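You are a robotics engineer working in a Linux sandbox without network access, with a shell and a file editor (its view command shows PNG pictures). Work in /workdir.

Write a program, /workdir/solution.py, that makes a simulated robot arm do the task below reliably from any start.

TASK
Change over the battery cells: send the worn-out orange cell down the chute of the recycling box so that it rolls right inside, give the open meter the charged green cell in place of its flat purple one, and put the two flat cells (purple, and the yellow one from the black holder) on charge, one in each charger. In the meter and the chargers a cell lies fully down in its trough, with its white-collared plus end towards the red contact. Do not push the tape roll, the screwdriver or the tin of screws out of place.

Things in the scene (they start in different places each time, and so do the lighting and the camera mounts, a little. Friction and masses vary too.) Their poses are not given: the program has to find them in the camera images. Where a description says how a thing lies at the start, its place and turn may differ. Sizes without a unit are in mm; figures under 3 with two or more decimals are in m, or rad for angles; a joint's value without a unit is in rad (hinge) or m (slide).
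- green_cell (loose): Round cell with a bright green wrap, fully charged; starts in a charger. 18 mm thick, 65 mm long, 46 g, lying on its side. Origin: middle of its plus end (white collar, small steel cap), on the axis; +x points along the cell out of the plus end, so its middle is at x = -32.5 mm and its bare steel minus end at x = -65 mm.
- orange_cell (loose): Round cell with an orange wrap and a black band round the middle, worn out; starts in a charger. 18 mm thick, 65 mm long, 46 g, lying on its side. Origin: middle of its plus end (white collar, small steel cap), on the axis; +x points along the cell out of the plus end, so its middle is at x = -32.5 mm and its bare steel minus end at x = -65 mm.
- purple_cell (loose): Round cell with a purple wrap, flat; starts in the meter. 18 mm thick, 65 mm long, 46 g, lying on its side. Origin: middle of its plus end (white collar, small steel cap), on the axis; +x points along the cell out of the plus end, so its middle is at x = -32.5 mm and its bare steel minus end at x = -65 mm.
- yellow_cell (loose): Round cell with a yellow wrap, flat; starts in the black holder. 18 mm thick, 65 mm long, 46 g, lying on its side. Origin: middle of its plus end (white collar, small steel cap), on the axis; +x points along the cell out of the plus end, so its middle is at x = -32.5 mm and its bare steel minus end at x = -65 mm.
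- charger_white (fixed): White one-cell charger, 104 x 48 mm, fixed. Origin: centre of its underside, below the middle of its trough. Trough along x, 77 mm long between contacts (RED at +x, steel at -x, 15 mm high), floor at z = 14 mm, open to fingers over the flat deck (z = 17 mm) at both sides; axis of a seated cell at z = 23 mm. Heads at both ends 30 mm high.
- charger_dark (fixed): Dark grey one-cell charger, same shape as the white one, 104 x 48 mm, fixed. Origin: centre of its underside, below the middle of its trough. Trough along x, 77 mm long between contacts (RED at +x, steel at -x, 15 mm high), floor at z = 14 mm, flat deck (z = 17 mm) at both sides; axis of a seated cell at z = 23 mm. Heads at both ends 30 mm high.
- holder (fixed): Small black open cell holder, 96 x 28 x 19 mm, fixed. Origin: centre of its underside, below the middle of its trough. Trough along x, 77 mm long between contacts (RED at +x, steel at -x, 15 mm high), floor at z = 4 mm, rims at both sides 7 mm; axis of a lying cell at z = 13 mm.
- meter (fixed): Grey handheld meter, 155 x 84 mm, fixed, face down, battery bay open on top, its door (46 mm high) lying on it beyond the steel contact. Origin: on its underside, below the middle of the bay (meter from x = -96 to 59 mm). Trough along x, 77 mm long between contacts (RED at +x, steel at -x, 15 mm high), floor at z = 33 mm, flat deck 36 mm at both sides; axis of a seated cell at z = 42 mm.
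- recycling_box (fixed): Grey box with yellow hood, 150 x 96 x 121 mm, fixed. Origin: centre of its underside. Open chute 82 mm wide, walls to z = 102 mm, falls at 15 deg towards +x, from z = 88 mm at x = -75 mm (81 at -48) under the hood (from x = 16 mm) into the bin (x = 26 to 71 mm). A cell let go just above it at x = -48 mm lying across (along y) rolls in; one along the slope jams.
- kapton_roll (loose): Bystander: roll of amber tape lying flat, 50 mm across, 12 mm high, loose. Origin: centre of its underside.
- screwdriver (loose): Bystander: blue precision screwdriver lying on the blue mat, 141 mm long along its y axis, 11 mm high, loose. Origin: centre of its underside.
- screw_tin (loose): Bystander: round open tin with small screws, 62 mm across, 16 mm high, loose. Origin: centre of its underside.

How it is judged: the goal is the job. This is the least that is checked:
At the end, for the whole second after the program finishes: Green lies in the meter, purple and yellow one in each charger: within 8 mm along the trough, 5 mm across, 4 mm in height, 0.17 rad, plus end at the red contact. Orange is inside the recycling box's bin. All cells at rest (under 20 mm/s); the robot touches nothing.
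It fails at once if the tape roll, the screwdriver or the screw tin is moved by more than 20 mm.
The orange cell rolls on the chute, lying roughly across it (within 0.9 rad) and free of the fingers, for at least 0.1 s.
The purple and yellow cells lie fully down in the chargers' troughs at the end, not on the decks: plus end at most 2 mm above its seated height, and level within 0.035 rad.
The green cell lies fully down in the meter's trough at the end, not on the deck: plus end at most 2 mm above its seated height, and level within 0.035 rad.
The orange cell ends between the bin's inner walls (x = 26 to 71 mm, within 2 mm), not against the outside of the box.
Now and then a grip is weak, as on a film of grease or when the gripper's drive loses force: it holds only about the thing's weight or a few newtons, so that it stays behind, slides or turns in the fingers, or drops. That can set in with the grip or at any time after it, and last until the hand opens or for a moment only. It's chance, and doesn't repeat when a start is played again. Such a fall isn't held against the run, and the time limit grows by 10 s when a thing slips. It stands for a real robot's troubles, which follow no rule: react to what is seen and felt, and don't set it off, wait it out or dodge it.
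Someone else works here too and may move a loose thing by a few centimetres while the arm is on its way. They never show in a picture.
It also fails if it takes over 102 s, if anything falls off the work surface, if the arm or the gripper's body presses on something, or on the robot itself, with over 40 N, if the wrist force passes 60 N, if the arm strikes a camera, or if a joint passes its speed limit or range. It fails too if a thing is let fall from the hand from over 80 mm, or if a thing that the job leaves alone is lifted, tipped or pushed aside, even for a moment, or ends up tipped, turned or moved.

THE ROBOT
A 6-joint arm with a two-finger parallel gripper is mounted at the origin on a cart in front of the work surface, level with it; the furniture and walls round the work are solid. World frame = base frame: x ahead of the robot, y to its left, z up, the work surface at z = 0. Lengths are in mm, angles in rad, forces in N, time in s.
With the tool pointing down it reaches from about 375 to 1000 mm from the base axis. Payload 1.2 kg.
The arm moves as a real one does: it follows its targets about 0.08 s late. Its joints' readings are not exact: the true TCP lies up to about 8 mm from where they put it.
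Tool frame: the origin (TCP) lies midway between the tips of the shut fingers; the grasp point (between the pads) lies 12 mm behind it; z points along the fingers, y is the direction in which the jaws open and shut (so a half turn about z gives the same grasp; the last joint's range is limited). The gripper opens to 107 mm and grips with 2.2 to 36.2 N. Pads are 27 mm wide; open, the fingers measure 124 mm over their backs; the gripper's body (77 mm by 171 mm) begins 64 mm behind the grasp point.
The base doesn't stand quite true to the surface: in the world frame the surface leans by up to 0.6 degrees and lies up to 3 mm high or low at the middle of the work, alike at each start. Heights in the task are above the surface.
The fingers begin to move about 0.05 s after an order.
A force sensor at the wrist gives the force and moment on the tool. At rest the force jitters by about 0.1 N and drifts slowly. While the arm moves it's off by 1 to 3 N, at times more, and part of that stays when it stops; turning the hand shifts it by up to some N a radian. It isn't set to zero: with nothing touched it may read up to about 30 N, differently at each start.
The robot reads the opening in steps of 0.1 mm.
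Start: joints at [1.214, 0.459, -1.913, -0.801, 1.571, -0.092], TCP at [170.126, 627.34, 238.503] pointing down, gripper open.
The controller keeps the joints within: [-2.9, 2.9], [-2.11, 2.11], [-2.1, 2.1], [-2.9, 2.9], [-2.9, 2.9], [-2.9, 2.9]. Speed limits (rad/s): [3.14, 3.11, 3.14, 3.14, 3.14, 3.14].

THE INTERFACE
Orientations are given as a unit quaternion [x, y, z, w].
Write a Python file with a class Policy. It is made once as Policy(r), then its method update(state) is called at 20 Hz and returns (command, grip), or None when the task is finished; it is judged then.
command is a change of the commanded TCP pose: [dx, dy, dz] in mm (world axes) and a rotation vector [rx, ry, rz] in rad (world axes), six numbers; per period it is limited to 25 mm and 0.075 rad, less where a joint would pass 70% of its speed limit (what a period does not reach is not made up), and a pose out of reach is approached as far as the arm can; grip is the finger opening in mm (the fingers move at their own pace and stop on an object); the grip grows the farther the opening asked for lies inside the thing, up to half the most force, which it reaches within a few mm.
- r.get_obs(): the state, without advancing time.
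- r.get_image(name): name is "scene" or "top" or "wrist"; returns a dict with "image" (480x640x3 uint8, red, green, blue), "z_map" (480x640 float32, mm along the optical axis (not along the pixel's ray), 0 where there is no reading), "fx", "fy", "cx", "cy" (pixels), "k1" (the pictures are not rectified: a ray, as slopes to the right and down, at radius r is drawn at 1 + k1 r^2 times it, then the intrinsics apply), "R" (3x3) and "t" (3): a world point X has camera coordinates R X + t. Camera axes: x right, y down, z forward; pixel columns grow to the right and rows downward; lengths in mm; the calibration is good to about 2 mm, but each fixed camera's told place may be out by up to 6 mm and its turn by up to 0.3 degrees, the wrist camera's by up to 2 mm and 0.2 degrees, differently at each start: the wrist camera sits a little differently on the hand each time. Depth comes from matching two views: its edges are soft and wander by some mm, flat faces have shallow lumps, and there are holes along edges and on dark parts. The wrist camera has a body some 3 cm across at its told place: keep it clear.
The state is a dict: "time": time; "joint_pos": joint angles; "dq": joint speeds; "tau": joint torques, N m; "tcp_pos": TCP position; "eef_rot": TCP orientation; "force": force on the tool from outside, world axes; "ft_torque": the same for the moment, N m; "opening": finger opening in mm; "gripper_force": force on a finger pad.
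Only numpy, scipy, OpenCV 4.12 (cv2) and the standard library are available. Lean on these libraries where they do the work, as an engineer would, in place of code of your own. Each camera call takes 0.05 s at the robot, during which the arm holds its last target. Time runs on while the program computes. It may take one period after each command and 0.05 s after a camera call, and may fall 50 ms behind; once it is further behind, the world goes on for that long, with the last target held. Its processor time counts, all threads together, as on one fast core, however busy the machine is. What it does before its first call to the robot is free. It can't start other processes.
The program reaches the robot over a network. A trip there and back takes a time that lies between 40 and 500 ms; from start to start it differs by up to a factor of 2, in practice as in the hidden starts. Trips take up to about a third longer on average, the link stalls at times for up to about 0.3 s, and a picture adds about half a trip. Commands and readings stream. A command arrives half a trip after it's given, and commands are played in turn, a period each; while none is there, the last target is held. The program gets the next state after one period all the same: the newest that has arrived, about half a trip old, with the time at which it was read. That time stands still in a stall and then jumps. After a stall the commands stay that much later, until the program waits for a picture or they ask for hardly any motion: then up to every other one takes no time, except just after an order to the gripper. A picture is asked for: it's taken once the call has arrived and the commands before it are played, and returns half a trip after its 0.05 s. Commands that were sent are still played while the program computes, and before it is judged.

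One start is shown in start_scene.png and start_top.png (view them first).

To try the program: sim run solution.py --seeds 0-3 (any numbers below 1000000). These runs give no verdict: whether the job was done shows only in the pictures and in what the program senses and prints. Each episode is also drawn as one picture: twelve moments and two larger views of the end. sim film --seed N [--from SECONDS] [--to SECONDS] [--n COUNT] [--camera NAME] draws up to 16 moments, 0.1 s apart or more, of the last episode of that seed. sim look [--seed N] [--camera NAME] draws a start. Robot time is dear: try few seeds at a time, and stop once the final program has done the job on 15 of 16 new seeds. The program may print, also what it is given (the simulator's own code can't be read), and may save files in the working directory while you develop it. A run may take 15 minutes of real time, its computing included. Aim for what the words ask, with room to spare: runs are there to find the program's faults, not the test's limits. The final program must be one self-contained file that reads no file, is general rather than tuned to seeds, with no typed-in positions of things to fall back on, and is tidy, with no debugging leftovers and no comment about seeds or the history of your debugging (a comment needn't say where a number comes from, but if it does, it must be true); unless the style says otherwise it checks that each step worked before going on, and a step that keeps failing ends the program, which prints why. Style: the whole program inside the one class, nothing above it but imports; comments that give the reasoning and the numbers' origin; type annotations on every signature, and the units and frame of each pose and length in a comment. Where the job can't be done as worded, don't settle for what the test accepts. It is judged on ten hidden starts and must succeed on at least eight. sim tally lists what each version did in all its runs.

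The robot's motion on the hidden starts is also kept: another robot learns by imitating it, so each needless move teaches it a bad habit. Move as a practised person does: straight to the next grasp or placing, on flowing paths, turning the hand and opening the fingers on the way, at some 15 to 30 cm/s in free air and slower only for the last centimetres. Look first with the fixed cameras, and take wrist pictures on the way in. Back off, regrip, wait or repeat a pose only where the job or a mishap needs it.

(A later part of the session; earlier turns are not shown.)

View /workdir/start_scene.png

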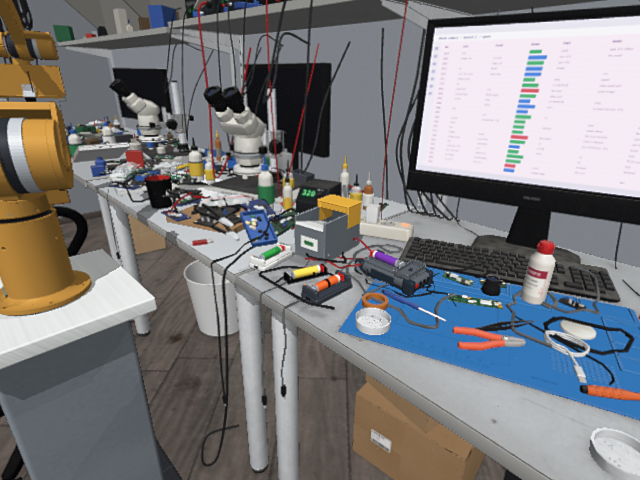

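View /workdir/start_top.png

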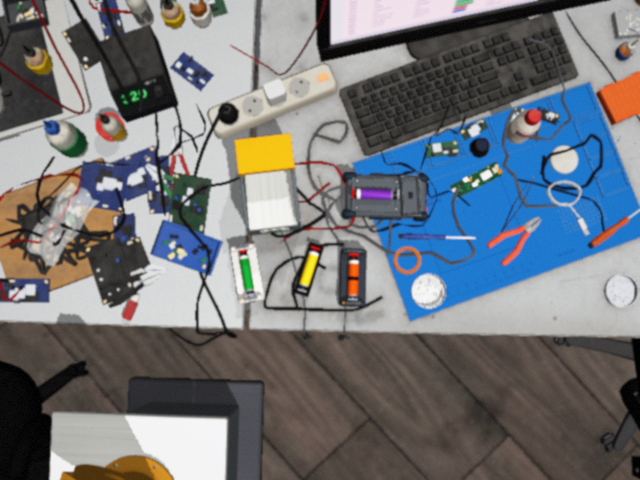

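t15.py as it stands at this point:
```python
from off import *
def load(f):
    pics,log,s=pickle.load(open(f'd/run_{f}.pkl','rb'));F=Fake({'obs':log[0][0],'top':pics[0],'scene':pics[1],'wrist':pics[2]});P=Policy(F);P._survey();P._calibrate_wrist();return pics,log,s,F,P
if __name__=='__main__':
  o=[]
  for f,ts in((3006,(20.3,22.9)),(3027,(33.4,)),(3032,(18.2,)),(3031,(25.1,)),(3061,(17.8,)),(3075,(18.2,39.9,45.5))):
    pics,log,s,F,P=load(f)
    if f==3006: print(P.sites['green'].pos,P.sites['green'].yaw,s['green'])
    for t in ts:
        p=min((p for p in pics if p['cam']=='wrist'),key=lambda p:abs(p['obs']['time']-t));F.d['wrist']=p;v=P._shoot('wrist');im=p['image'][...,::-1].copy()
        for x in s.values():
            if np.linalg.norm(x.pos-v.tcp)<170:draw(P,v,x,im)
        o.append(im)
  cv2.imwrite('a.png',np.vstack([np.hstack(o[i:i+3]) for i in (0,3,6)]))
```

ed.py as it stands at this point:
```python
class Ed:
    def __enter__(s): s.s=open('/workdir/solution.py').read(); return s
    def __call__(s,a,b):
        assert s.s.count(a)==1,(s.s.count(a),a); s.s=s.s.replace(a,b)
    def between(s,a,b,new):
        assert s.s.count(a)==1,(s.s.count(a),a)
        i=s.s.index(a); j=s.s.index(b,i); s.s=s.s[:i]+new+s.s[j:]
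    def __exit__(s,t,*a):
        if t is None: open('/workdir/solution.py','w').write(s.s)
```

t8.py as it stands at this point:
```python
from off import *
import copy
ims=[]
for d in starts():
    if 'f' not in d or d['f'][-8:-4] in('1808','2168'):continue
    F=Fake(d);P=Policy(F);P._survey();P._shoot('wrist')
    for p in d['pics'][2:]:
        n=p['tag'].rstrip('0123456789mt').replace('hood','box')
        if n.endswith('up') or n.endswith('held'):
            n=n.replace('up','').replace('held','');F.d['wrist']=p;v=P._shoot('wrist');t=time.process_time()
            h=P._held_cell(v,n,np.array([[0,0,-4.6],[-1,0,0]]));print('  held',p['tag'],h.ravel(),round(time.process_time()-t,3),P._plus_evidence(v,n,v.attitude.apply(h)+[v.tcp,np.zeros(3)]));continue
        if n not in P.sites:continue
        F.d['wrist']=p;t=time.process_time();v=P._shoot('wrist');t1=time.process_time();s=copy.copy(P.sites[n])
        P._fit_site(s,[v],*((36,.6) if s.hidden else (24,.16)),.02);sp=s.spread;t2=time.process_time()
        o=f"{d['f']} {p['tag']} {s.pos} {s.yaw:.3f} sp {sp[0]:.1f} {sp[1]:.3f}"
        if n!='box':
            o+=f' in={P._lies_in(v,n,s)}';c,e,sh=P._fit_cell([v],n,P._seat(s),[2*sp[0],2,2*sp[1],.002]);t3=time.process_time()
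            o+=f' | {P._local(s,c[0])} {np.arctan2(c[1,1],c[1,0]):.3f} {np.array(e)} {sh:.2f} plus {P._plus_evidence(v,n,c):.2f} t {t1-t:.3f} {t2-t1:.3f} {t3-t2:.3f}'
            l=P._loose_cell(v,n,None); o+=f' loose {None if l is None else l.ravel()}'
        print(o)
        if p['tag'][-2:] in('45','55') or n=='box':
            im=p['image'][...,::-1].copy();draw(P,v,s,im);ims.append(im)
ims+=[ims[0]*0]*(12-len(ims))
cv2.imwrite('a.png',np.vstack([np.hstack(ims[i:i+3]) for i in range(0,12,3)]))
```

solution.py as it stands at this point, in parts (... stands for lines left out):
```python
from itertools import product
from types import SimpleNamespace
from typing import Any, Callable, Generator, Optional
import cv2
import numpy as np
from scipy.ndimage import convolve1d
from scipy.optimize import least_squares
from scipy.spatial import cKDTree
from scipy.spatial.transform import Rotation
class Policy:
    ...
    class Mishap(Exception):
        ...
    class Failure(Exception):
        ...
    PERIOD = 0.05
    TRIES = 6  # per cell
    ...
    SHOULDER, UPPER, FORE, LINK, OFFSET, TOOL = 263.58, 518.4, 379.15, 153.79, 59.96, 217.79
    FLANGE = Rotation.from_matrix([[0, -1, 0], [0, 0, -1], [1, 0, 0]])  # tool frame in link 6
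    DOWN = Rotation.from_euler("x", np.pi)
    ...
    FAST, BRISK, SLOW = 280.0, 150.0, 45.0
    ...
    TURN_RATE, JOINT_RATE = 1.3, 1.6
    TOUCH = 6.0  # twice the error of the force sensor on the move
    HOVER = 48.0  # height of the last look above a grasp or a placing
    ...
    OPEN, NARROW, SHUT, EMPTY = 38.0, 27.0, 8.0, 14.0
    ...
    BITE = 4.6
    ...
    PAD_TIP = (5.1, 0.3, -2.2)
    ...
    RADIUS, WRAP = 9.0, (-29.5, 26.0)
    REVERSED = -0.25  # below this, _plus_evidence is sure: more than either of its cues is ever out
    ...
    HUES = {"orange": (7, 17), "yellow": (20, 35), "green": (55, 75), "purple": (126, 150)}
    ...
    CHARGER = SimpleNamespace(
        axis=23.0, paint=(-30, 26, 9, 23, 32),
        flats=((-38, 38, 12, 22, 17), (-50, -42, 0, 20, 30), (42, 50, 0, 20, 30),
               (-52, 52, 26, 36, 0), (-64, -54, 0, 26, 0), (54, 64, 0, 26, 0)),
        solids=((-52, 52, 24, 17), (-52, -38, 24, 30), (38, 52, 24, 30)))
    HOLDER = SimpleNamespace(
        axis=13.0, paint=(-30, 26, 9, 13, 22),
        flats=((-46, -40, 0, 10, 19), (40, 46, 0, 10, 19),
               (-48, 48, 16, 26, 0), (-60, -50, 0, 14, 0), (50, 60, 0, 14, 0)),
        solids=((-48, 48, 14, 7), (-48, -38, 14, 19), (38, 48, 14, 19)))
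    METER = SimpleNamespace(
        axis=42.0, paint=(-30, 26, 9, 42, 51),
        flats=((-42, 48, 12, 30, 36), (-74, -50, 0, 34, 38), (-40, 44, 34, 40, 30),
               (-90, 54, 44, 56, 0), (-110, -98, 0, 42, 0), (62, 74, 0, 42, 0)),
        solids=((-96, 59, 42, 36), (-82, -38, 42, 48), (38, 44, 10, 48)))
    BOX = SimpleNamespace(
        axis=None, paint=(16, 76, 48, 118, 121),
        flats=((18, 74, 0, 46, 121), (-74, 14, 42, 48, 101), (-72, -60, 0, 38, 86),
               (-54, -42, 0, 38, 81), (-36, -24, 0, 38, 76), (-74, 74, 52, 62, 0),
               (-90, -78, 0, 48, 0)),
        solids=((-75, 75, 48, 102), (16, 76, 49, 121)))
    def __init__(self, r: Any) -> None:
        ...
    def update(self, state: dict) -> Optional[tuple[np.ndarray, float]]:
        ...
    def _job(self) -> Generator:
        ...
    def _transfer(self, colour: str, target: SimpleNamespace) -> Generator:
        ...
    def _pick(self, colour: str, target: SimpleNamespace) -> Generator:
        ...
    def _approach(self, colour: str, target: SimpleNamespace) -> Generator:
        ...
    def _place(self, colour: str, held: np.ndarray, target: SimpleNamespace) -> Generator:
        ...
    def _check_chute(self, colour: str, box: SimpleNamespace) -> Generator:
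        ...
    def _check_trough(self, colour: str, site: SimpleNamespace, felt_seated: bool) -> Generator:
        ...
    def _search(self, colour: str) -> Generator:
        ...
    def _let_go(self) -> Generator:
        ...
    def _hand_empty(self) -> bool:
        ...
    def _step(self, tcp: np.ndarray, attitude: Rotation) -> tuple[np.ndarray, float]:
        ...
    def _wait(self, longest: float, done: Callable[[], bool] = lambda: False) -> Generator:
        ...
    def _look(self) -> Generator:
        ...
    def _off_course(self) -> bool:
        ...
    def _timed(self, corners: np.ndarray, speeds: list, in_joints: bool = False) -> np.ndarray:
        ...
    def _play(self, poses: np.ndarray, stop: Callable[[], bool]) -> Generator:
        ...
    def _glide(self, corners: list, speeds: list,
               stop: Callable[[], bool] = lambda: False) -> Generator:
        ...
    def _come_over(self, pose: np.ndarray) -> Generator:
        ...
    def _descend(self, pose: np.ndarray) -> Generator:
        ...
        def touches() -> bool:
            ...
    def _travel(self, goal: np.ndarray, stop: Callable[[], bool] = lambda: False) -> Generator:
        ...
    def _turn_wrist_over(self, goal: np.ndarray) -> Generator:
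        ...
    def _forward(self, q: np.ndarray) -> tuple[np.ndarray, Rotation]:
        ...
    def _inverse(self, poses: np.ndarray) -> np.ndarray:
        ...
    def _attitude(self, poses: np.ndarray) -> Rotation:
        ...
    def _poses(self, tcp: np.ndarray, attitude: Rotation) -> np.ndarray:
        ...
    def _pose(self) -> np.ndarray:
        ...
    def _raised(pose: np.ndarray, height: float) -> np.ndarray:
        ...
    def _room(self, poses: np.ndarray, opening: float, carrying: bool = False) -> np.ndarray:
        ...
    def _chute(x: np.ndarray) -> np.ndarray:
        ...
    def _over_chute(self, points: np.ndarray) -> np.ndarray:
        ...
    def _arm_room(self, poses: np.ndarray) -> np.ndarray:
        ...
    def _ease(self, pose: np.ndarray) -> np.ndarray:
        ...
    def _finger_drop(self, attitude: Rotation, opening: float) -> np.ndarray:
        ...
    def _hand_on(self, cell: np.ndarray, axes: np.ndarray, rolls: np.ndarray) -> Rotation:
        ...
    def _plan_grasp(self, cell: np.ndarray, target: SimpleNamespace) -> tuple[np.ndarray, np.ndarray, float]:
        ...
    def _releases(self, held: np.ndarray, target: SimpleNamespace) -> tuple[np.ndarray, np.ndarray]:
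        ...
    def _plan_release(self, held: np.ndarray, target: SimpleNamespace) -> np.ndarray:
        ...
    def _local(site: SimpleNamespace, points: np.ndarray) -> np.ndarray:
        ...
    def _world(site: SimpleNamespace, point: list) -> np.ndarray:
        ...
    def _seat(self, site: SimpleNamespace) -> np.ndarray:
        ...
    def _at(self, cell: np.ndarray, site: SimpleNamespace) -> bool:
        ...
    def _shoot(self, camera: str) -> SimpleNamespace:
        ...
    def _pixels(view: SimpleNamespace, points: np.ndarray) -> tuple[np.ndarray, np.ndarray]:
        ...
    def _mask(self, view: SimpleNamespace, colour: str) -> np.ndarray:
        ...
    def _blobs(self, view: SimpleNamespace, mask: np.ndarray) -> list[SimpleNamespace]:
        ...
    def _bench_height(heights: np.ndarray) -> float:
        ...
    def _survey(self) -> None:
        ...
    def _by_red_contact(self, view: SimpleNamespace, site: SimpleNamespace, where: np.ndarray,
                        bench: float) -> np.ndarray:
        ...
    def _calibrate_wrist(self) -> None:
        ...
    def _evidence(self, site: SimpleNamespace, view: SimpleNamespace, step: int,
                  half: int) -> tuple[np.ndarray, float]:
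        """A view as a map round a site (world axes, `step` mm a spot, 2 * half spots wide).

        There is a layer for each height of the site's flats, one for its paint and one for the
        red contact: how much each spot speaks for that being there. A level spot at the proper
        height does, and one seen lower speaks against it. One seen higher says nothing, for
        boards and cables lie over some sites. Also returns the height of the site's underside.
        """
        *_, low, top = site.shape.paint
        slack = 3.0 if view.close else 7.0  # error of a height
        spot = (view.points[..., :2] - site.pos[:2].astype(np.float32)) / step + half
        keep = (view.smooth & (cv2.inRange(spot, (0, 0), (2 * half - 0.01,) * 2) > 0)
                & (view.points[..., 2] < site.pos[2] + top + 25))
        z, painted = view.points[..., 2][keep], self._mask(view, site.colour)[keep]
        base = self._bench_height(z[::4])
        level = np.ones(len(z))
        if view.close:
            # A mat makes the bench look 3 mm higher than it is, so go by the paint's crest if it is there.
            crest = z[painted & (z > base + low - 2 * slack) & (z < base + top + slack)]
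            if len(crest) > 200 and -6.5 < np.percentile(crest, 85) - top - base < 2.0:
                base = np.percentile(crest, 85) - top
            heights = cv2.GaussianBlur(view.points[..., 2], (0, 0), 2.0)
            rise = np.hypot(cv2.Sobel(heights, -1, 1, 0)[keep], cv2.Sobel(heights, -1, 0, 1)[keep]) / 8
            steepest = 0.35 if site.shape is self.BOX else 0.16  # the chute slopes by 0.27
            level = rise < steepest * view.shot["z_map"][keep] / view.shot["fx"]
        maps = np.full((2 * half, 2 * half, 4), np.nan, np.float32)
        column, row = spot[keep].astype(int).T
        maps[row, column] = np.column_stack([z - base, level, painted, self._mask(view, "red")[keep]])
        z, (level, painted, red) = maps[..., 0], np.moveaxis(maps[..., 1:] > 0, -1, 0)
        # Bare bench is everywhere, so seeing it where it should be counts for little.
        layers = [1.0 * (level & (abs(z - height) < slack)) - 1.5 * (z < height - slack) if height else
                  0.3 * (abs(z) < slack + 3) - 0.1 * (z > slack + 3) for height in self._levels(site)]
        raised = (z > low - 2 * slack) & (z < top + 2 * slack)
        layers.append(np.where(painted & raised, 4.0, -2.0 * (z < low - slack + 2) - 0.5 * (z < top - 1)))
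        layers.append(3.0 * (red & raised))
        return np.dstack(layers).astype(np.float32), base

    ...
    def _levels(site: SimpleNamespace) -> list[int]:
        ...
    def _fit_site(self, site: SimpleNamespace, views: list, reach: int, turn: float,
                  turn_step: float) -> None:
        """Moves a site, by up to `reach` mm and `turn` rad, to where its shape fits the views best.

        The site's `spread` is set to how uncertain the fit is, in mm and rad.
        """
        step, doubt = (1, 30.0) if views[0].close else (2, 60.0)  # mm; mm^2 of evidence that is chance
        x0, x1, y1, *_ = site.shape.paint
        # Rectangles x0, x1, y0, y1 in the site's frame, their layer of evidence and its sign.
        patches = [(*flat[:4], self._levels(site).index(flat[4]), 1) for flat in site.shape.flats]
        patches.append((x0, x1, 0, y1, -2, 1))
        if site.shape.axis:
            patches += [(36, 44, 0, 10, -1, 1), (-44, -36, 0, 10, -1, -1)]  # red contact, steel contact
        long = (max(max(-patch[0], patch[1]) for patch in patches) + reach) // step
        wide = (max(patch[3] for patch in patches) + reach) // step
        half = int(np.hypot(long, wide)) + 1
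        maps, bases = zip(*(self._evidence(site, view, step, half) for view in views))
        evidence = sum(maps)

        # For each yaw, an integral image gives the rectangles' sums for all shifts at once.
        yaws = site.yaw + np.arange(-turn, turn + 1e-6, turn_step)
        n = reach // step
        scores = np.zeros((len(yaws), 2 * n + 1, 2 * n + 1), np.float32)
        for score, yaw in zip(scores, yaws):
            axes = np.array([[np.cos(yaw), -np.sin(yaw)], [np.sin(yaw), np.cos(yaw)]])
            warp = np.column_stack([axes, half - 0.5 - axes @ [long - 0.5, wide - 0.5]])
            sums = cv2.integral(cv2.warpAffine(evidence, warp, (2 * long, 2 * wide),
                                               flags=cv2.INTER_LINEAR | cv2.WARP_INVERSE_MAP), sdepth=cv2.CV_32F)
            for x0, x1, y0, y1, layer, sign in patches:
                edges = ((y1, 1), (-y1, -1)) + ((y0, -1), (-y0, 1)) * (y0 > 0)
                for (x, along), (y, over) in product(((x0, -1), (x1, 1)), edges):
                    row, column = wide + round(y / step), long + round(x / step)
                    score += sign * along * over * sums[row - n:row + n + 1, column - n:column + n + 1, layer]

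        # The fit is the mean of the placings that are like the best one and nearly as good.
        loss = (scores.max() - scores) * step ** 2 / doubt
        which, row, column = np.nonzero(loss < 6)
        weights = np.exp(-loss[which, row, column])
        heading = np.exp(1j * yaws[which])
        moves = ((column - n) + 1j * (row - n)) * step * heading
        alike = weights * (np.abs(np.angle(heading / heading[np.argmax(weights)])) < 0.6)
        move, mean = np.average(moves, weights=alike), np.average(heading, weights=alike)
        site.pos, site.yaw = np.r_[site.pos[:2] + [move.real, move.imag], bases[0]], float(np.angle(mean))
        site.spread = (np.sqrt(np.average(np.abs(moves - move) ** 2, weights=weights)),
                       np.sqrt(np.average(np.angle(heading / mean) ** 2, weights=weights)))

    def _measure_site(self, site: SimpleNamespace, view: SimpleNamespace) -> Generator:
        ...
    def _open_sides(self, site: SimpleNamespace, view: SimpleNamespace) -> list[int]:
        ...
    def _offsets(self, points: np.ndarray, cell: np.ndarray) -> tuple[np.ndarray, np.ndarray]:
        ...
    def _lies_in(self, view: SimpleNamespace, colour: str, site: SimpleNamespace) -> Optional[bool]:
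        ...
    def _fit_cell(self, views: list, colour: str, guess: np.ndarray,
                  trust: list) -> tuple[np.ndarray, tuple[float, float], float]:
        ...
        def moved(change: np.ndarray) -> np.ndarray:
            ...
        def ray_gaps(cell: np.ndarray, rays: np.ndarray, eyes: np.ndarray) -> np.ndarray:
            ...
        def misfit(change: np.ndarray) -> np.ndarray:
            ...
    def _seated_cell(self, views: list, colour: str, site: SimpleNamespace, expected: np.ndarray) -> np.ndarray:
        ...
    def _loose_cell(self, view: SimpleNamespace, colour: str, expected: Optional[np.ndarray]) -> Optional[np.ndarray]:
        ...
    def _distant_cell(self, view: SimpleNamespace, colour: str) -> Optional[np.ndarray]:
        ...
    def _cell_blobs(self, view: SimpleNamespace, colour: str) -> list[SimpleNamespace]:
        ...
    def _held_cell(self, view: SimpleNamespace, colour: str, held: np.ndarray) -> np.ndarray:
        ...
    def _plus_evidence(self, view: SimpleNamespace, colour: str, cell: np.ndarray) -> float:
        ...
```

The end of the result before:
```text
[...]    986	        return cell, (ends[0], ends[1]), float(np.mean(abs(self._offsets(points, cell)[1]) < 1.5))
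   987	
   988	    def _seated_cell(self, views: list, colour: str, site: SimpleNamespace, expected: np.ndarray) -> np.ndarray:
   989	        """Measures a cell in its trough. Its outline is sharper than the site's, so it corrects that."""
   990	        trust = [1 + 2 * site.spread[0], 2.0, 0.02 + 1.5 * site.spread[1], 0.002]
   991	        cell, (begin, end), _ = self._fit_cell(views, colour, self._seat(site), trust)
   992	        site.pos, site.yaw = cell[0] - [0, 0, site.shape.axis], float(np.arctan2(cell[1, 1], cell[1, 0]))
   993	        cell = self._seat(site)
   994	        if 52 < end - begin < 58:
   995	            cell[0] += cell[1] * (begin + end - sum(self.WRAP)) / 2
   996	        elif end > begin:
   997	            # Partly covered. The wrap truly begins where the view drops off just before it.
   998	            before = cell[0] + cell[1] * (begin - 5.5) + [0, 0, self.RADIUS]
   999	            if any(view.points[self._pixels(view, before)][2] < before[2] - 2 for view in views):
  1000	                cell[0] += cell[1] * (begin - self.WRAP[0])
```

```bash
cd /workdir && cat -n solution.py | sed -n '1000,1100p'; cat u.py; cp solution.py v_a.py
```

```bash
cd /workdir && cat > t16.py <<'E'
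from t15 import *
pics,log,s,F,P=load(3006)
print([(i,p['cam'],round(p['obs']['time'],1)) for i,p in enumerate(pics)])
print(P.sites['green'])
top=pics[0]['image'][...,::-1]
F.d['top']=pics[0];v=P._shoot('top')
r,c=P._pixels(v,np.array([450,-88,20.]))
o=[cv2.resize(top[r-45:r+45,c-60:c+60],(640,480),interpolation=cv2.INTER_CUBIC)]
for p in pics:
    if p['cam']=='wrist' and 18<p['obs']['time']<30: o.append(p['image'][...,::-1])
o=(o+[o[0]*0]*4)[:4]
cv2.imwrite('a.png',np.vstack([np.hstack(o[:2]),np.hstack(o[2:])]))
E
python3 t16.py
```

View /workdir/a.png

```text
  1000	                cell[0] += cell[1] * (begin - self.WRAP[0])
  1001	                if site.spread[0] > 2.0:
  1002	                    site.pos = cell[0] - [0, 0, site.shape.axis]
  1003	        if site is not self.sites[colour] and cell[1] @ expected[1] < 0:
  1004	            cell[1] *= -1  # it is known to lie the wrong way round
  1005	        return cell
  1006	
  1007	    def _loose_cell(self, view: SimpleNamespace, colour: str, expected: Optional[np.ndarray]) -> Optional[np.ndarray]:
  1008	        """Measures a cell that lies anywhere in a wrist view, if there is one."""
  1009	        for blob in sorted(self._cell_blobs(view, colour), key=lambda blob: -len(blob.points)):
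  1010	            axis = np.linalg.eigh(np.cov(blob.points.T))[1][:, 2] if blob.length > 30 else blob.axis
  1011	            guess = np.array([blob.middle - [0, 0, 0.85 * self.RADIUS], axis])
  1012	            cell, (begin, end), share = self._fit_cell([view], colour, guess, [20.0, 20.0, 1.0, 1.0])
  1013	            if share < 0.8 or not 22 < end - begin < 60 or abs(cell[1, 2]) > 0.7:
  1014	                continue
  1015	            cell[0] += cell[1] * (begin + end) / 2
  1016	            plus = self._plus_evidence(view, colour, cell)
  1017	            if expected is not None:
  1018	                plus += 0.05 * (cell[1] @ expected[1])
  1019	            cell[1] *= np.copysign(1, plus)
  1020	            cell[0] -= cell[1] * sum(self.WRAP) / 2
  1021	            return cell
  1022	        return None
  1023	
  1024	    def _distant_cell(self, view: SimpleNamespace, colour: str) -> Optional[np.ndarray]:
  1025	        """A cell roughly as a fixed camera sees it, good enough to hover over, if there is one."""
  1026	        blobs = [blob for blob in self._cell_blobs(view, colour) if blob.vividness > 0.5 and len(blob.points) > 25]
  1027	        if not blobs:
  1028	            return None
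  1029	        blob = max(blobs, key=lambda blob: blob.vividness * len(blob.points))
  1030	        return np.array([blob.middle, blob.axis])
  1031	
  1032	    def _cell_blobs(self, view: SimpleNamespace, colour: str) -> list[SimpleNamespace]:
  1033	        """Patches in reach that may be a cell, and are neither the hood nor known from the start."""
  1034	        mask = self._mask(view, colour) & view.smooth
  1035	        points = view.points[mask]
  1036	        x, y, z = self._local(self.sites["box"], points).T
  1037	        reach = np.hypot(points[:, 0], points[:, 1])
  1038	        known = self.decoys[colour].query(points - self.top_error, distance_upper_bound=8)[0] < 8
  1039	        mask[mask] = (~known & (z > -5) & (z < 112) & (reach > 330) & (reach < 800)
  1040	                      & ~((x > 10) & (x < 85) & (abs(y) < 58) & (z > 55)))
  1041	        return [blob for blob in self._blobs(view, mask) if blob.width < 28 and blob.length < 72
  1042	                and blob.vividness > 0.3]
  1043	
  1044	    def _held_cell(self, view: SimpleNamespace, colour: str, held: np.ndarray) -> np.ndarray:
  1045	        """How the cell lies between the pads (tool frame), for it may have slid or turned."""
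  1046	        mask = self._mask(view, colour) & view.smooth
  1047	        points = view.attitude.inv().apply(view.points[mask] - view.tcp)
  1048	        points = points[(abs(points[:, 1]) < 8) & (np.linalg.norm(points, axis=1) < 55)]
  1049	        if len(points) < 300:
  1050	            return held
  1051	        axis = np.linalg.eigh(np.cov(points[:, ::2].T))[1][:, 1]
  1052	        axis = np.insert(axis * np.copysign(1, axis @ held[1, ::2]), 1, 0.0)
  1053	        middle = np.median(points, axis=0) * [1, 0, 1] + np.cross(axis, [0, np.sign(axis[0]), 0]) * 0.85 * self.RADIUS
  1054	        guess = view.attitude.apply([middle, axis]) + [view.tcp, np.zeros(3)]
  1055	        cell, (begin, end), share = self._fit_cell([view], colour, guess, [2.0, 20.0, 0.02, 1.0])
  1056	        if share < 0.7 or end - begin < 35:
  1057	            return held
  1058	        # The end under the camera is always in sight; the other may be behind the fingers' slides.
  1059	        cell[0] += cell[1] * (begin - self.WRAP[0] if held[1, 0] < 0 else end - self.WRAP[1])
  1060	        seen = view.attitude.inv().apply(cell - [view.tcp, np.zeros(3)])
  1061	        seen[1] = seen[1] * [1, 0, 1] / np.hypot(seen[1, 0], seen[1, 2])  # the pads keep it in line
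  1062	        return seen
  1063	
  1064	    def _plus_evidence(self, view: SimpleNamespace, colour: str, cell: np.ndarray) -> float:
  1065	        """Positive if a cell's white collar is at the end its axis points to; 0 if an end is hidden.
  1066	
  1067	        There are two cues, each worth about 0.25. Weighed against the wrap next to it, which has
  1068	        the same light or shadow, the collar is 1.3 times as bright as the steel end; and the
  1069	        steel is 5 % bluer.
  1070	        """
  1071	        towards = view.eye - cell[0] - ((view.eye - cell[0]) @ cell[1]) * cell[1]
  1072	        towards /= np.linalg.norm(towards)
  1073	        turns = np.linspace(-0.5, 0.5, 9)[:, None]
  1074	        ring = self.RADIUS * (np.cos(turns) * towards + np.sin(turns) * np.cross(towards, cell[1]))
  1075	        # Lines along the side that faces the camera, less those that something covers near an end.
  1076	        along = np.arange(-42, 42, 0.25)
  1077	        lines = cell[0] + ring + along[:, None, None] * cell[1]
  1078	        covered = view.points[self._pixels(view, lines)][..., 2] > lines[..., 2] + 8
  1079	        lines = lines[:, ~covered[abs(abs(along) - 27) < 3.5].any(axis=0)]
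  1080	        if lines.shape[1] < 2:
  1081	            return 0.0
  1082	        at = self._pixels(view, lines)
  1083	        wrap = np.flatnonzero(self._mask(view, colour)[at].mean(axis=1) > 0.5)
  1084	        if len(wrap) == 0 or not 53 < (wrap[-1] - wrap[0]) / 4 < 58 or wrap[0] < 10 or wrap[-1] > 325:
  1085	            return 0.0
  1086	        rgb = np.log(np.median(view.shot["image"][at], axis=1) + 1.0)
  1087	        ends, wraps = (np.array([np.median(rgb[edge + way * steps], axis=0)
  1088	                                 for edge, way in ((wrap[0], -1), (wrap[-1], 1))])
  1089	                       for steps in (np.arange(5, 11), -np.arange(3, 9)))
  1090	        cues = np.column_stack([ends.max(axis=1) - wraps.max(axis=1), 5 * (ends[:, 1] - ends[:, 2])])
  1091	        return float(np.clip(cues[1] - cues[0], -0.25, 0.25).sum())
import pickle,glob,cv2,numpy as np
def caps(): return [pickle.load(open(f,'rb')) for f in sorted(glob.glob('d/cap*'),key=lambda f:int(f.split('_')[-1][:-4]))]
def rays(p):
    u,v=np.meshgrid(np.arange(640),np.arange(480))
    x=(u-p['cx'])/p['fx'];y=(v-p['cy'])/p['fy'];a,b=x,y
    for _ in range(6):
        s=1+p['k1']*(a*a+b*b);a,b=x/s,y/s
    return np.dstack([a,b,np.ones_like(a)])
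def cloud(p): return (rays(p)*p['z_map'][...,None]-p['t'])@p['R']
def proj(p,X):
    c=X@p['R'].T+p['t'];a=c[...,:2]/c[...,2:];a=a*(1+p['k1']*(a*a).sum(-1,keepdims=True))
    return a*[p['fx'],p['fy']]+[p['cx'],p['cy']]
```

```text
[(0, 'top', 0.1), (1, 'scene', 0.3), (2, 'wrist', 0.5), (3, 'wrist', 6.1), (4, 'wrist', 9.4), (5, 'wrist', 11.5), (6, 'wrist', 12.9), (7, 'wrist', 16.2), (8, 'wrist', 17.5), (9, 'wrist', 19.2), (10, 'wrist', 20.5), (11, 'wrist', 23.2), (12, 'wrist', 24.6), (13, 'wrist', 26.1), (14, 'wrist', 27.6), (15, 'wrist', 29.1)]
namespace(shape=namespace(axis=23.0, paint=(-30, 26, 9, 23, 32), flats=((-38, 38, 12, 22, 17), (-50, -42, 0, 20, 30), (42, 50, 0, 20, 30), (-52, 52, 26, 36, 0), (-64, -54, 0, 26, 0), (54, 64, 0, 26, 0)), solids=((-52, 52, 24, 17), (-52, -38, 24, 30), (38, 52, 24, 30))), colour='green', pos=array([466.03, -82.86,  -3.5 ]), yaw=0.05371439677617861, measured=False, hidden=True, spread=(np.float64(5.054250315787626), np.float64(0.10643309684676928)))
```

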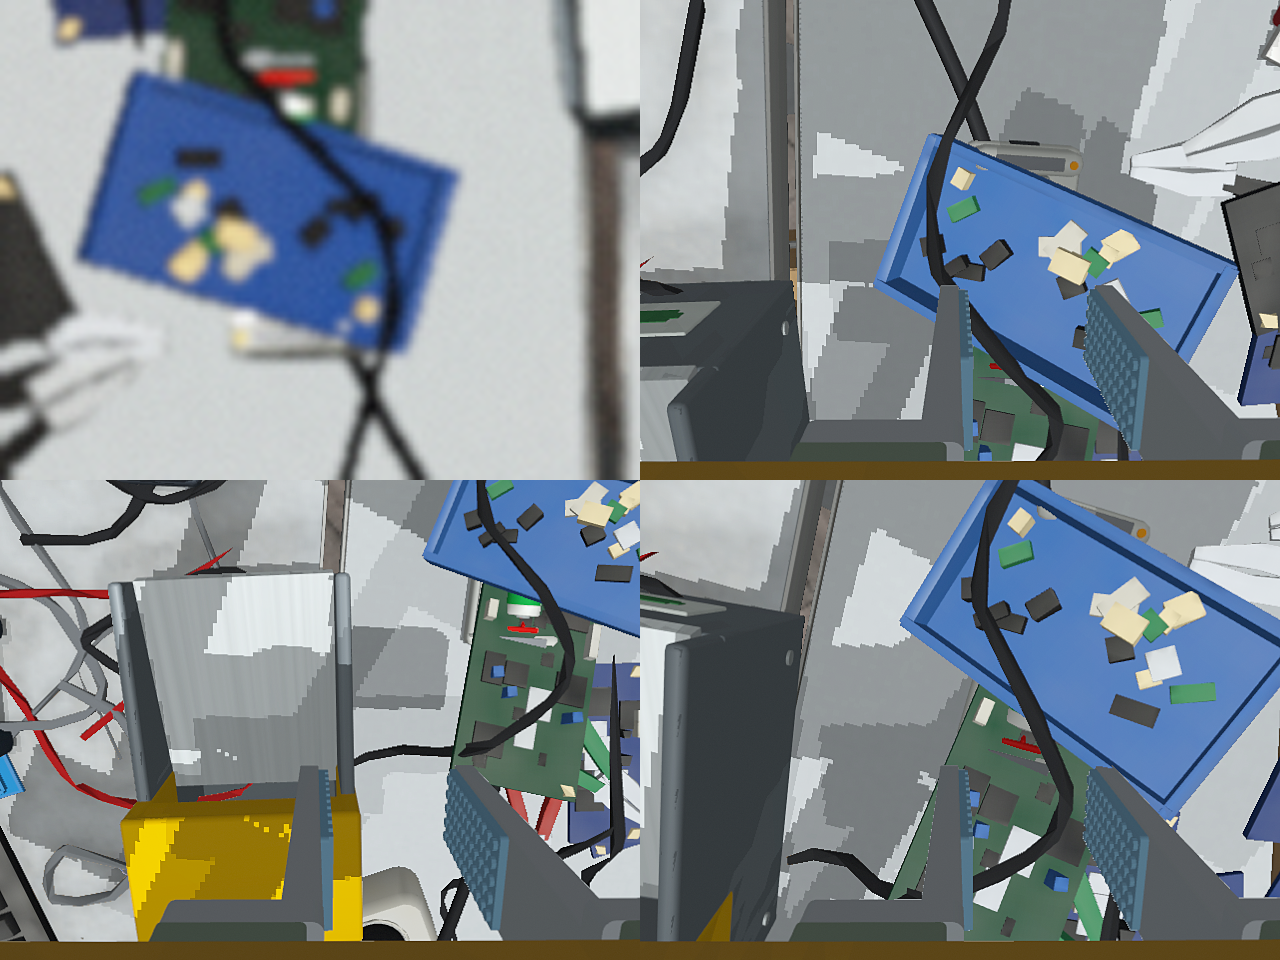

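```bash
cd /workdir && cat > t17.py <<'E'
from t15 import *
import copy
ims=[]
def show(P,v,s):
    im=v.shot['image'][...,::-1].copy();draw(P,v,s,im);ims.append(im)
pics,log,s,F,P=load(3006)
g=P.sites['green'];print('top',g.pos,g.yaw,g.spread)
vs=[]
for i in (10,11,12):
    F.d['wrist']=pics[i];vs.append(P._shoot('wrist'))
    P._fit_site(g,vs,*((44,.6,.04) if i==10 else (24,.36,.03)));print(g.pos,g.yaw,g.spread,P._lies_in(vs[-1],'green',g));show(P,vs[-1],g)
for d in starts():
    F=Fake(d);P=Policy(F);P._survey()
    print(d.get('f'),*[f'{n}:{s.pos[:2].round()} {s.yaw:.2f} {"H"*int(s.hidden)}' for n,s in P.sites.items()])
    if 'f' not in d or d['f'][-8:-4] in('1808','2168'):continue
    P._shoot('wrist')
    for p in d['pics'][2:]:
        n=p['tag'].rstrip('0123456789mt').replace('hood','box')
        if n not in P.sites or n=='box':continue
        F.d['wrist']=p;v=P._shoot('wrist');s=copy.copy(P.sites[n])
        P._fit_site(s,[v],*((44,.6,.04) if s.hidden else (24,.16,.02)));sp=s.spread
        print(f"   {p['tag']} {s.pos} {s.yaw:.3f} sp {sp[0]:.1f} {sp[1]:.3f}",P._lies_in(v,n,s))
        if p['tag'][-2:] in('45','55') and s.hidden:show(P,v,s)
ims+=[ims[0]*0]*(12-len(ims))
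cv2.imwrite('a.png',np.vstack([np.hstack(ims[i:i+3]) for i in range(0,9,3)]))
E
python3 t17.py > before.txt
python3 - <<'E'
from ed import Ed
with Ed() as rep:
    rep('''        layers.append(3.0 * (red & raised))
''','''        # The red contact is small but telling. Red wires, which are longer, do not count.
        _, labels, sizes, _ = cv2.connectedComponentsWithStats(
            cv2.dilate(red.astype(np.uint8), np.ones((3, 3), np.uint8)))
        small = sizes[:, 2:4].max(axis=1) * step < 30
        layers.append((20.0 if view.close else 10.0) * (red & raised & small[labels]))
''')
    rep("patches += [(36, 44, 0, 10, -1, 1), (-44, -36, 0, 10, -1, -1)]","patches += [(36, 44, 0, 10, -1, 1), (-44, -36, 0, 10, -1, -1)]")
E
python3 t17.py > after.txt; head -4 before.txt; diff before.txt after.txt | grep '^[<>]' | cut -c1-210 | head -150
```

View /workdir/a.png

```text
top [466.03 -82.86  -3.5 ] 0.05371439677617861 (np.float64(5.054250315787626), np.float64(0.10643309684676928))
[490.37 -95.5   -3.5 ] -0.01773625512214024 (np.float64(27.08341114571867), np.float64(0.1300749052820212)) None
[506.58 -93.38  -3.5 ] 0.022703401631057645 (np.float64(4.171166461046899), np.float64(0.11079121790962278)) None
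[512.61 -94.15  -3.65] -0.006441924239532714 (np.float64(6.25918894753034), np.float64(0.11192742779395738)) None
< top [466.03 -82.86  -3.5 ] 0.05371439677617861 (np.float64(5.054250315787626), np.float64(0.10643309684676928))
< [490.37 -95.5   -3.5 ] -0.01773625512214024 (np.float64(27.08341114571867), np.float64(0.1300749052820212)) None
< [506.58 -93.38  -3.5 ] 0.022703401631057645 (np.float64(4.171166461046899), np.float64(0.11079121790962278)) None
< [512.61 -94.15  -3.65] -0.006441924239532714 (np.float64(6.25918894753034), np.float64(0.11192742779395738)) None
< None box:[ 552. -215.] -0.15  orange:[ 373. -381.] -0.04  green:[ 399. -175.] 0.24  purple:[ 551. -414.] 1.57  yellow:[ 390. -286.] 0.28 
< None box:[ 549. -111.] -0.00  orange:[ 409. -383.] -0.21  green:[ 444. -291.] -0.10  purple:[ 563. -433.] 1.62  yellow:[ 394. -190.] -0.23 
< None box:[ 563. -420.] -0.10  orange:[ 400. -375.] -0.22  green:[ 439. -277.] -0.19  purple:[ 563. -115.] 1.69 H yellow:[ 401. -192.] -0.22 
< None box:[ 554. -421.] -0.11  orange:[ 401. -291.] -0.22  green:[ 412. -183.] -0.08  purple:[ 581. -121.] 1.70  yellow:[ 401. -373.] -0.11 
< None box:[ 558. -221.] -0.12  orange:[ 386. -367.] -0.17  green:[ 390. -197.] 0.01  purple:[ 557. -431.] 1.77  yellow:[ 373. -282.] -0.26 
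< None box:[ 550. -419.] 0.00  orange:[ 409. -188.] -0.18  green:[ 493. -283.] -0.21  purple:[ 549. -119.] 1.60 H yellow:[ 387. -343.] 0.02 
< None box:[ 553. -417.] -0.06  orange:[ 382. -383.] -0.07  green:[ 403. -305.] -0.06  purple:[ 574. -127.] 1.69 H yellow:[ 403. -194.] 0.23 
< None box:[ 569. -213.] 0.14  orange:[ 407. -389.] 0.14  green:[486. -92.] 0.28 H purple:[ 558. -432.] 1.57  yellow:[ 406. -300.] 0.16 
< None box:[ 562. -225.] -0.20  orange:[ 410. -138.] -0.03  green:[ 398. -317.] -0.02  purple:[ 554. -438.] 1.64  yellow:[ 380. -392.] 0.15 
< None box:[ 558. -420.] 0.09  orange:[ 394. -286.] 0.23  green:[ 390. -377.] 0.14  purple:[ 575. -179.] 1.69  yellow:[ 419. -191.] -0.30 
< d/ex_1962.pkl box:[ 549. -111.] -0.00  orange:[ 409. -383.] -0.21  green:[ 444. -291.] -0.10  purple:[ 563. -433.] 1.62  yellow:[ 394. -190.] -0.23 
<    orange150 [ 402.03 -385.81   -4.08] -0.220 sp 0.6 0.019 True
<    orange55m [ 401.8  -385.58   -3.93] -0.230 sp 0.7 0.018 True
<    orange55 [ 401.66 -385.66   -3.89] -0.227 sp 0.7 0.018 True
<    purple150 [ 556.2  -435.14   -6.04] 1.606 sp 0.7 0.016 True
<    purple55m [ 556.16 -435.32   -5.93] 1.606 sp 0.7 0.015 True
<    purple55 [ 556.25 -435.4    -5.95] 1.596 sp 0.6 0.015 True
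<    green150 [ 439.27 -293.09   -4.27] -0.149 sp 0.7 0.019 True
<    green55m [ 439.15 -292.99   -4.1 ] -0.164 sp 0.7 0.018 True
<    green55 [ 439.27 -293.05   -4.14] -0.156 sp 0.6 0.017 True
<    yellow150 [ 388.43 -193.11   -3.72] -0.236 sp 0.8 0.027 True
<    yellow55m [ 387.96 -192.94   -3.57] -0.235 sp 0.8 0.025 True
<    yellow55 [ 387.91 -192.97   -3.48] -0.233 sp 0.8 0.026 True
< d/ex_2028.pkl box:[ 565. -448.] -0.00  orange:[ 406. -330.] 0.12  green:[ 492. -107.] 0.20 H purple:[ 554. -241.] 1.64  yellow:[ 412. -403.] 0.19 
<    green130 [ 501.4  -108.66   -5.31] -0.023 sp 7.9 0.089 True
<    green45 [ 502.68 -107.83   -5.14] -0.016 sp 7.3 0.067 True
<    greent [ 506.33 -106.86   -5.36] 0.040 sp 5.6 0.056 True
< d/ex_2030.pkl box:[ 569. -213.] 0.14  orange:[ 407. -389.] 0.14  green:[486. -92.] 0.28 H purple:[ 558. -432.] 1.57  yellow:[ 406. -300.] 0.16 
<    green130 [514.53 -97.07  -4.64] -0.214 sp 9.3 0.080 None
<    green45 [511.57 -95.98  -4.54] -0.197 sp 8.7 0.094 True
<    greent [518.57 -96.19  -4.33] -0.174 sp 10.4 0.102 None
< d/ex_2031.pkl box:[ 553. -224.] -0.04  orange:[ 384. -362.] 0.14  green:[ 420. -104.] -0.09 H purple:[ 552. -423.] 1.54  yellow:[ 375. -264.] 0.04 
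<    green130 [ 424.12 -108.18   -5.23] -0.154 sp 2.6 0.105 True
<    green45 [ 423.93 -106.92   -4.81] -0.126 sp 2.4 0.094 True
<    greent [ 424.4  -107.07   -4.38] -0.142 sp 2.1 0.080 True
< d/ex_2032.pkl box:[ 561. -237.] 0.05  orange:[ 405. -367.] -0.07  green:[490. -98.] 0.07 H purple:[ 562. -448.] 1.71  yellow:[ 389. -291.] -0.04 
<    green130 [506.34 -97.26  -3.98] 0.003 sp 10.5 0.168 True
<    green45 [508.33 -97.02  -4.3 ] 0.003 sp 8.9 0.114 True
<    greent [508.47 -96.81  -4.62] 0.013 sp 10.2 0.082 True
< d/ex_2060.pkl box:[ 563. -219.] 0.19  orange:[ 436. -102.] -0.19 H green:[ 393. -350.] -0.21  purple:[ 559. -419.] 1.58  yellow:[ 404. -250.] 0.01 
<    orange130 [ 434.46 -115.77   -3.88] -0.180 sp 2.6 0.101 True
<    orange45 [ 434.51 -114.87   -4.13] -0.144 sp 2.5 0.101 True
<    oranget [ 434.78 -114.1    -3.86] -0.159 sp 2.6 0.101 True
< d/ex_2064.pkl box:[ 563. -420.] -0.10  orange:[ 400. -375.] -0.22  green:[ 439. -277.] -0.19  purple:[ 563. -115.] 1.69 H yellow:[ 401. -192.] -0.22 
<    purple130 [ 556.98 -117.62   -7.4 ] 1.625 sp 1.6 0.044 True
<    purple45 [ 555.4  -114.91   -6.84] 1.592 sp 1.0 0.029 True
<    purplet [ 555.59 -114.09   -5.99] 1.597 sp 1.1 0.031 True
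< d/ex_2168.pkl box:[ 549. -111.] -0.00  orange:[ 409. -383.] -0.21  green:[ 444. -291.] -0.10  purple:[ 563. -433.] 1.62  yellow:[ 394. -190.] -0.23 
> top [465.69 -82.5   -3.5 ] 0.0566894361424989 (np.float64(4.515799300095945), np.float64(0.09772245673702366))
> [457.24 -93.42  -3.5 ] 0.053369424019174924 (np.float64(6.246252019262835), np.float64(0.1708816406791878)) None
> [456.21 -87.55  -3.5 ] -0.10600694919828206 (np.float64(3.9386370995304327), np.float64(0.10404090006436159)) None
> [455.98 -86.02  -3.5 ] -0.14815054467473915 (np.float64(3.4208411291566514), np.float64(0.09185556891919168)) None
> None box:[ 552. -215.] -0.15  orange:[ 372. -382.] -0.03  green:[ 398. -175.] 0.24  purple:[ 550. -413.] 1.57  yellow:[ 390. -285.] 0.30 
> None box:[ 549. -111.] -0.00  orange:[ 408. -383.] -0.21  green:[ 444. -291.] -0.10  purple:[ 563. -433.] 1.61  yellow:[ 396. -190.] -0.24 
> None box:[ 563. -420.] -0.10  orange:[ 400. -375.] -0.23  green:[ 437. -276.] -0.20  purple:[ 563. -115.] 1.68 H yellow:[ 400. -192.] -0.23 
> None box:[ 554. -421.] -0.11  orange:[ 401. -291.] -0.23  green:[ 411. -183.] -0.08  purple:[ 581. -121.] 1.69  yellow:[ 402. -373.] -0.11 
> None box:[ 558. -221.] -0.12  orange:[ 386. -367.] -0.17  green:[ 390. -197.] 0.01  purple:[ 557. -431.] 1.76  yellow:[ 373. -282.] -0.25 
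> None box:[ 550. -419.] 0.00  orange:[ 409. -188.] -0.18  green:[ 493. -283.] -0.21  purple:[ 549. -117.] 1.60 H yellow:[ 387. -343.] 0.03 
> None box:[ 553. -417.] -0.06  orange:[ 383. -383.] -0.08  green:[ 403. -305.] -0.06  purple:[ 574. -127.] 1.69 H yellow:[ 404. -194.] 0.23 
> None box:[ 569. -213.] 0.14  orange:[ 406. -389.] 0.15  green:[486. -92.] 0.29 H purple:[ 558. -431.] 1.57  yellow:[ 406. -299.] 0.17 
> None box:[ 562. -225.] -0.20  orange:[ 410. -138.] -0.03  green:[ 398. -317.] -0.02  purple:[ 554. -438.] 1.62  yellow:[ 380. -392.] 0.16 
> None box:[ 558. -420.] 0.09  orange:[ 394. -287.] 0.22  green:[ 390. -377.] 0.14  purple:[ 575. -178.] 1.69  yellow:[ 419. -191.] -0.33 
> d/ex_1962.pkl box:[ 549. -111.] -0.00  orange:[ 408. -383.] -0.21  green:[ 444. -291.] -0.10  purple:[ 563. -433.] 1.61  yellow:[ 396. -190.] -0.24 
>    orange150 [ 401.81 -385.76   -4.08] -0.220 sp 0.6 0.017 True
>    orange55m [ 401.8  -385.52   -3.93] -0.227 sp 0.6 0.018 True
>    orange55 [ 401.74 -385.68   -3.89] -0.222 sp 0.6 0.017 True
>    purple150 [ 556.23 -435.26   -6.04] 1.604 sp 0.6 0.017 True
>    purple55m [ 556.15 -435.51   -5.93] 1.604 sp 0.7 0.015 True
>    purple55 [ 556.25 -435.53   -5.95] 1.593 sp 0.6 0.016 True
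>    green150 [ 438.55 -293.     -4.27] -0.148 sp 0.7 0.019 True
>    green55m [ 438.92 -292.95   -4.1 ] -0.161 sp 0.6 0.016 True
>    green55 [ 439.09 -293.02   -4.14] -0.155 sp 0.6 0.017 True
>    yellow150 [ 388.24 -193.14   -3.72] -0.228 sp 0.8 0.022 True
>    yellow55m [ 388.09 -192.73   -3.57] -0.225 sp 0.8 0.022 True
>    yellow55 [ 388.06 -192.98   -3.48] -0.225 sp 0.7 0.022 True
> d/ex_2028.pkl box:[ 565. -448.] -0.00  orange:[ 406. -331.] 0.12  green:[ 492. -107.] 0.20 H purple:[ 554. -241.] 1.64  yellow:[ 412. -403.] 0.21 
>    green130 [ 501.35 -108.67   -5.31] -0.024 sp 7.9 0.088 True
>    green45 [ 502.79 -107.85   -5.14] -0.017 sp 7.3 0.065 True
>    greent [ 506.47 -106.84   -5.36] 0.040 sp 5.6 0.056 True
> d/ex_2030.pkl box:[ 569. -213.] 0.14  orange:[ 406. -389.] 0.15  green:[486. -92.] 0.29 H purple:[ 558. -431.] 1.57  yellow:[ 406. -299.] 0.17 
>    green130 [514.29 -96.98  -4.64] -0.208 sp 9.3 0.083 None
>    green45 [511.63 -95.99  -4.54] -0.195 sp 8.7 0.094 True
>    greent [518.44 -96.22  -4.33] -0.169 sp 10.4 0.102 None
> d/ex_2031.pkl box:[ 553. -224.] -0.04  orange:[ 385. -362.] 0.14  green:[ 420. -104.] -0.09 H purple:[ 552. -423.] 1.53  yellow:[ 375. -264.] 0.04 
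>    green130 [ 424.15 -108.17   -5.23] -0.154 sp 2.6 0.105 True
>    green45 [ 423.94 -106.87   -4.81] -0.123 sp 2.4 0.093 True
>    greent [ 424.42 -107.04   -4.38] -0.142 sp 2.1 0.080 True
> d/ex_2032.pkl box:[ 561. -237.] 0.05  orange:[ 405. -367.] -0.06  green:[490. -98.] 0.07 H purple:[ 562. -447.] 1.71  yellow:[ 390. -292.] -0.04 
>    green130 [506.39 -97.23  -3.98] 0.004 sp 10.5 0.168 True
>    green45 [508.18 -97.03  -4.3 ] 0.004 sp 9.0 0.113 True
>    greent [508.59 -96.81  -4.62] 0.012 sp 10.1 0.080 True
> d/ex_2060.pkl box:[ 563. -219.] 0.19  orange:[ 437. -102.] -0.17 H green:[ 392. -350.] -0.21  purple:[ 559. -419.] 1.58  yellow:[ 404. -250.] 0.01 
>    orange130 [ 434.6  -115.71   -3.88] -0.181 sp 2.7 0.104 True
>    orange45 [ 434.64 -114.81   -4.13] -0.137 sp 2.6 0.105 True
>    oranget [ 434.87 -114.09   -3.86] -0.158 sp 2.6 0.100 True
> d/ex_2064.pkl box:[ 563. -420.] -0.10  orange:[ 400. -375.] -0.23  green:[ 437. -276.] -0.20  purple:[ 563. -115.] 1.68 H yellow:[ 400. -192.] -0.23 
>    purple130 [ 556.5  -116.38   -7.4 ] 1.640 sp 1.2 0.038 True
>    purple45 [ 555.24 -114.7    -6.84] 1.603 sp 0.9 0.026 True
>    purplet [ 555.25 -114.03   -5.99] 1.611 sp 1.0 0.028 True
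> d/ex_2168.pkl box:[ 549. -111.] -0.00  orange:[ 408. -383.] -0.21  green:[ 444. -291.] -0.10  purple:[ 563. -433.] 1.61  yellow:[ 396. -190.] -0.24
```

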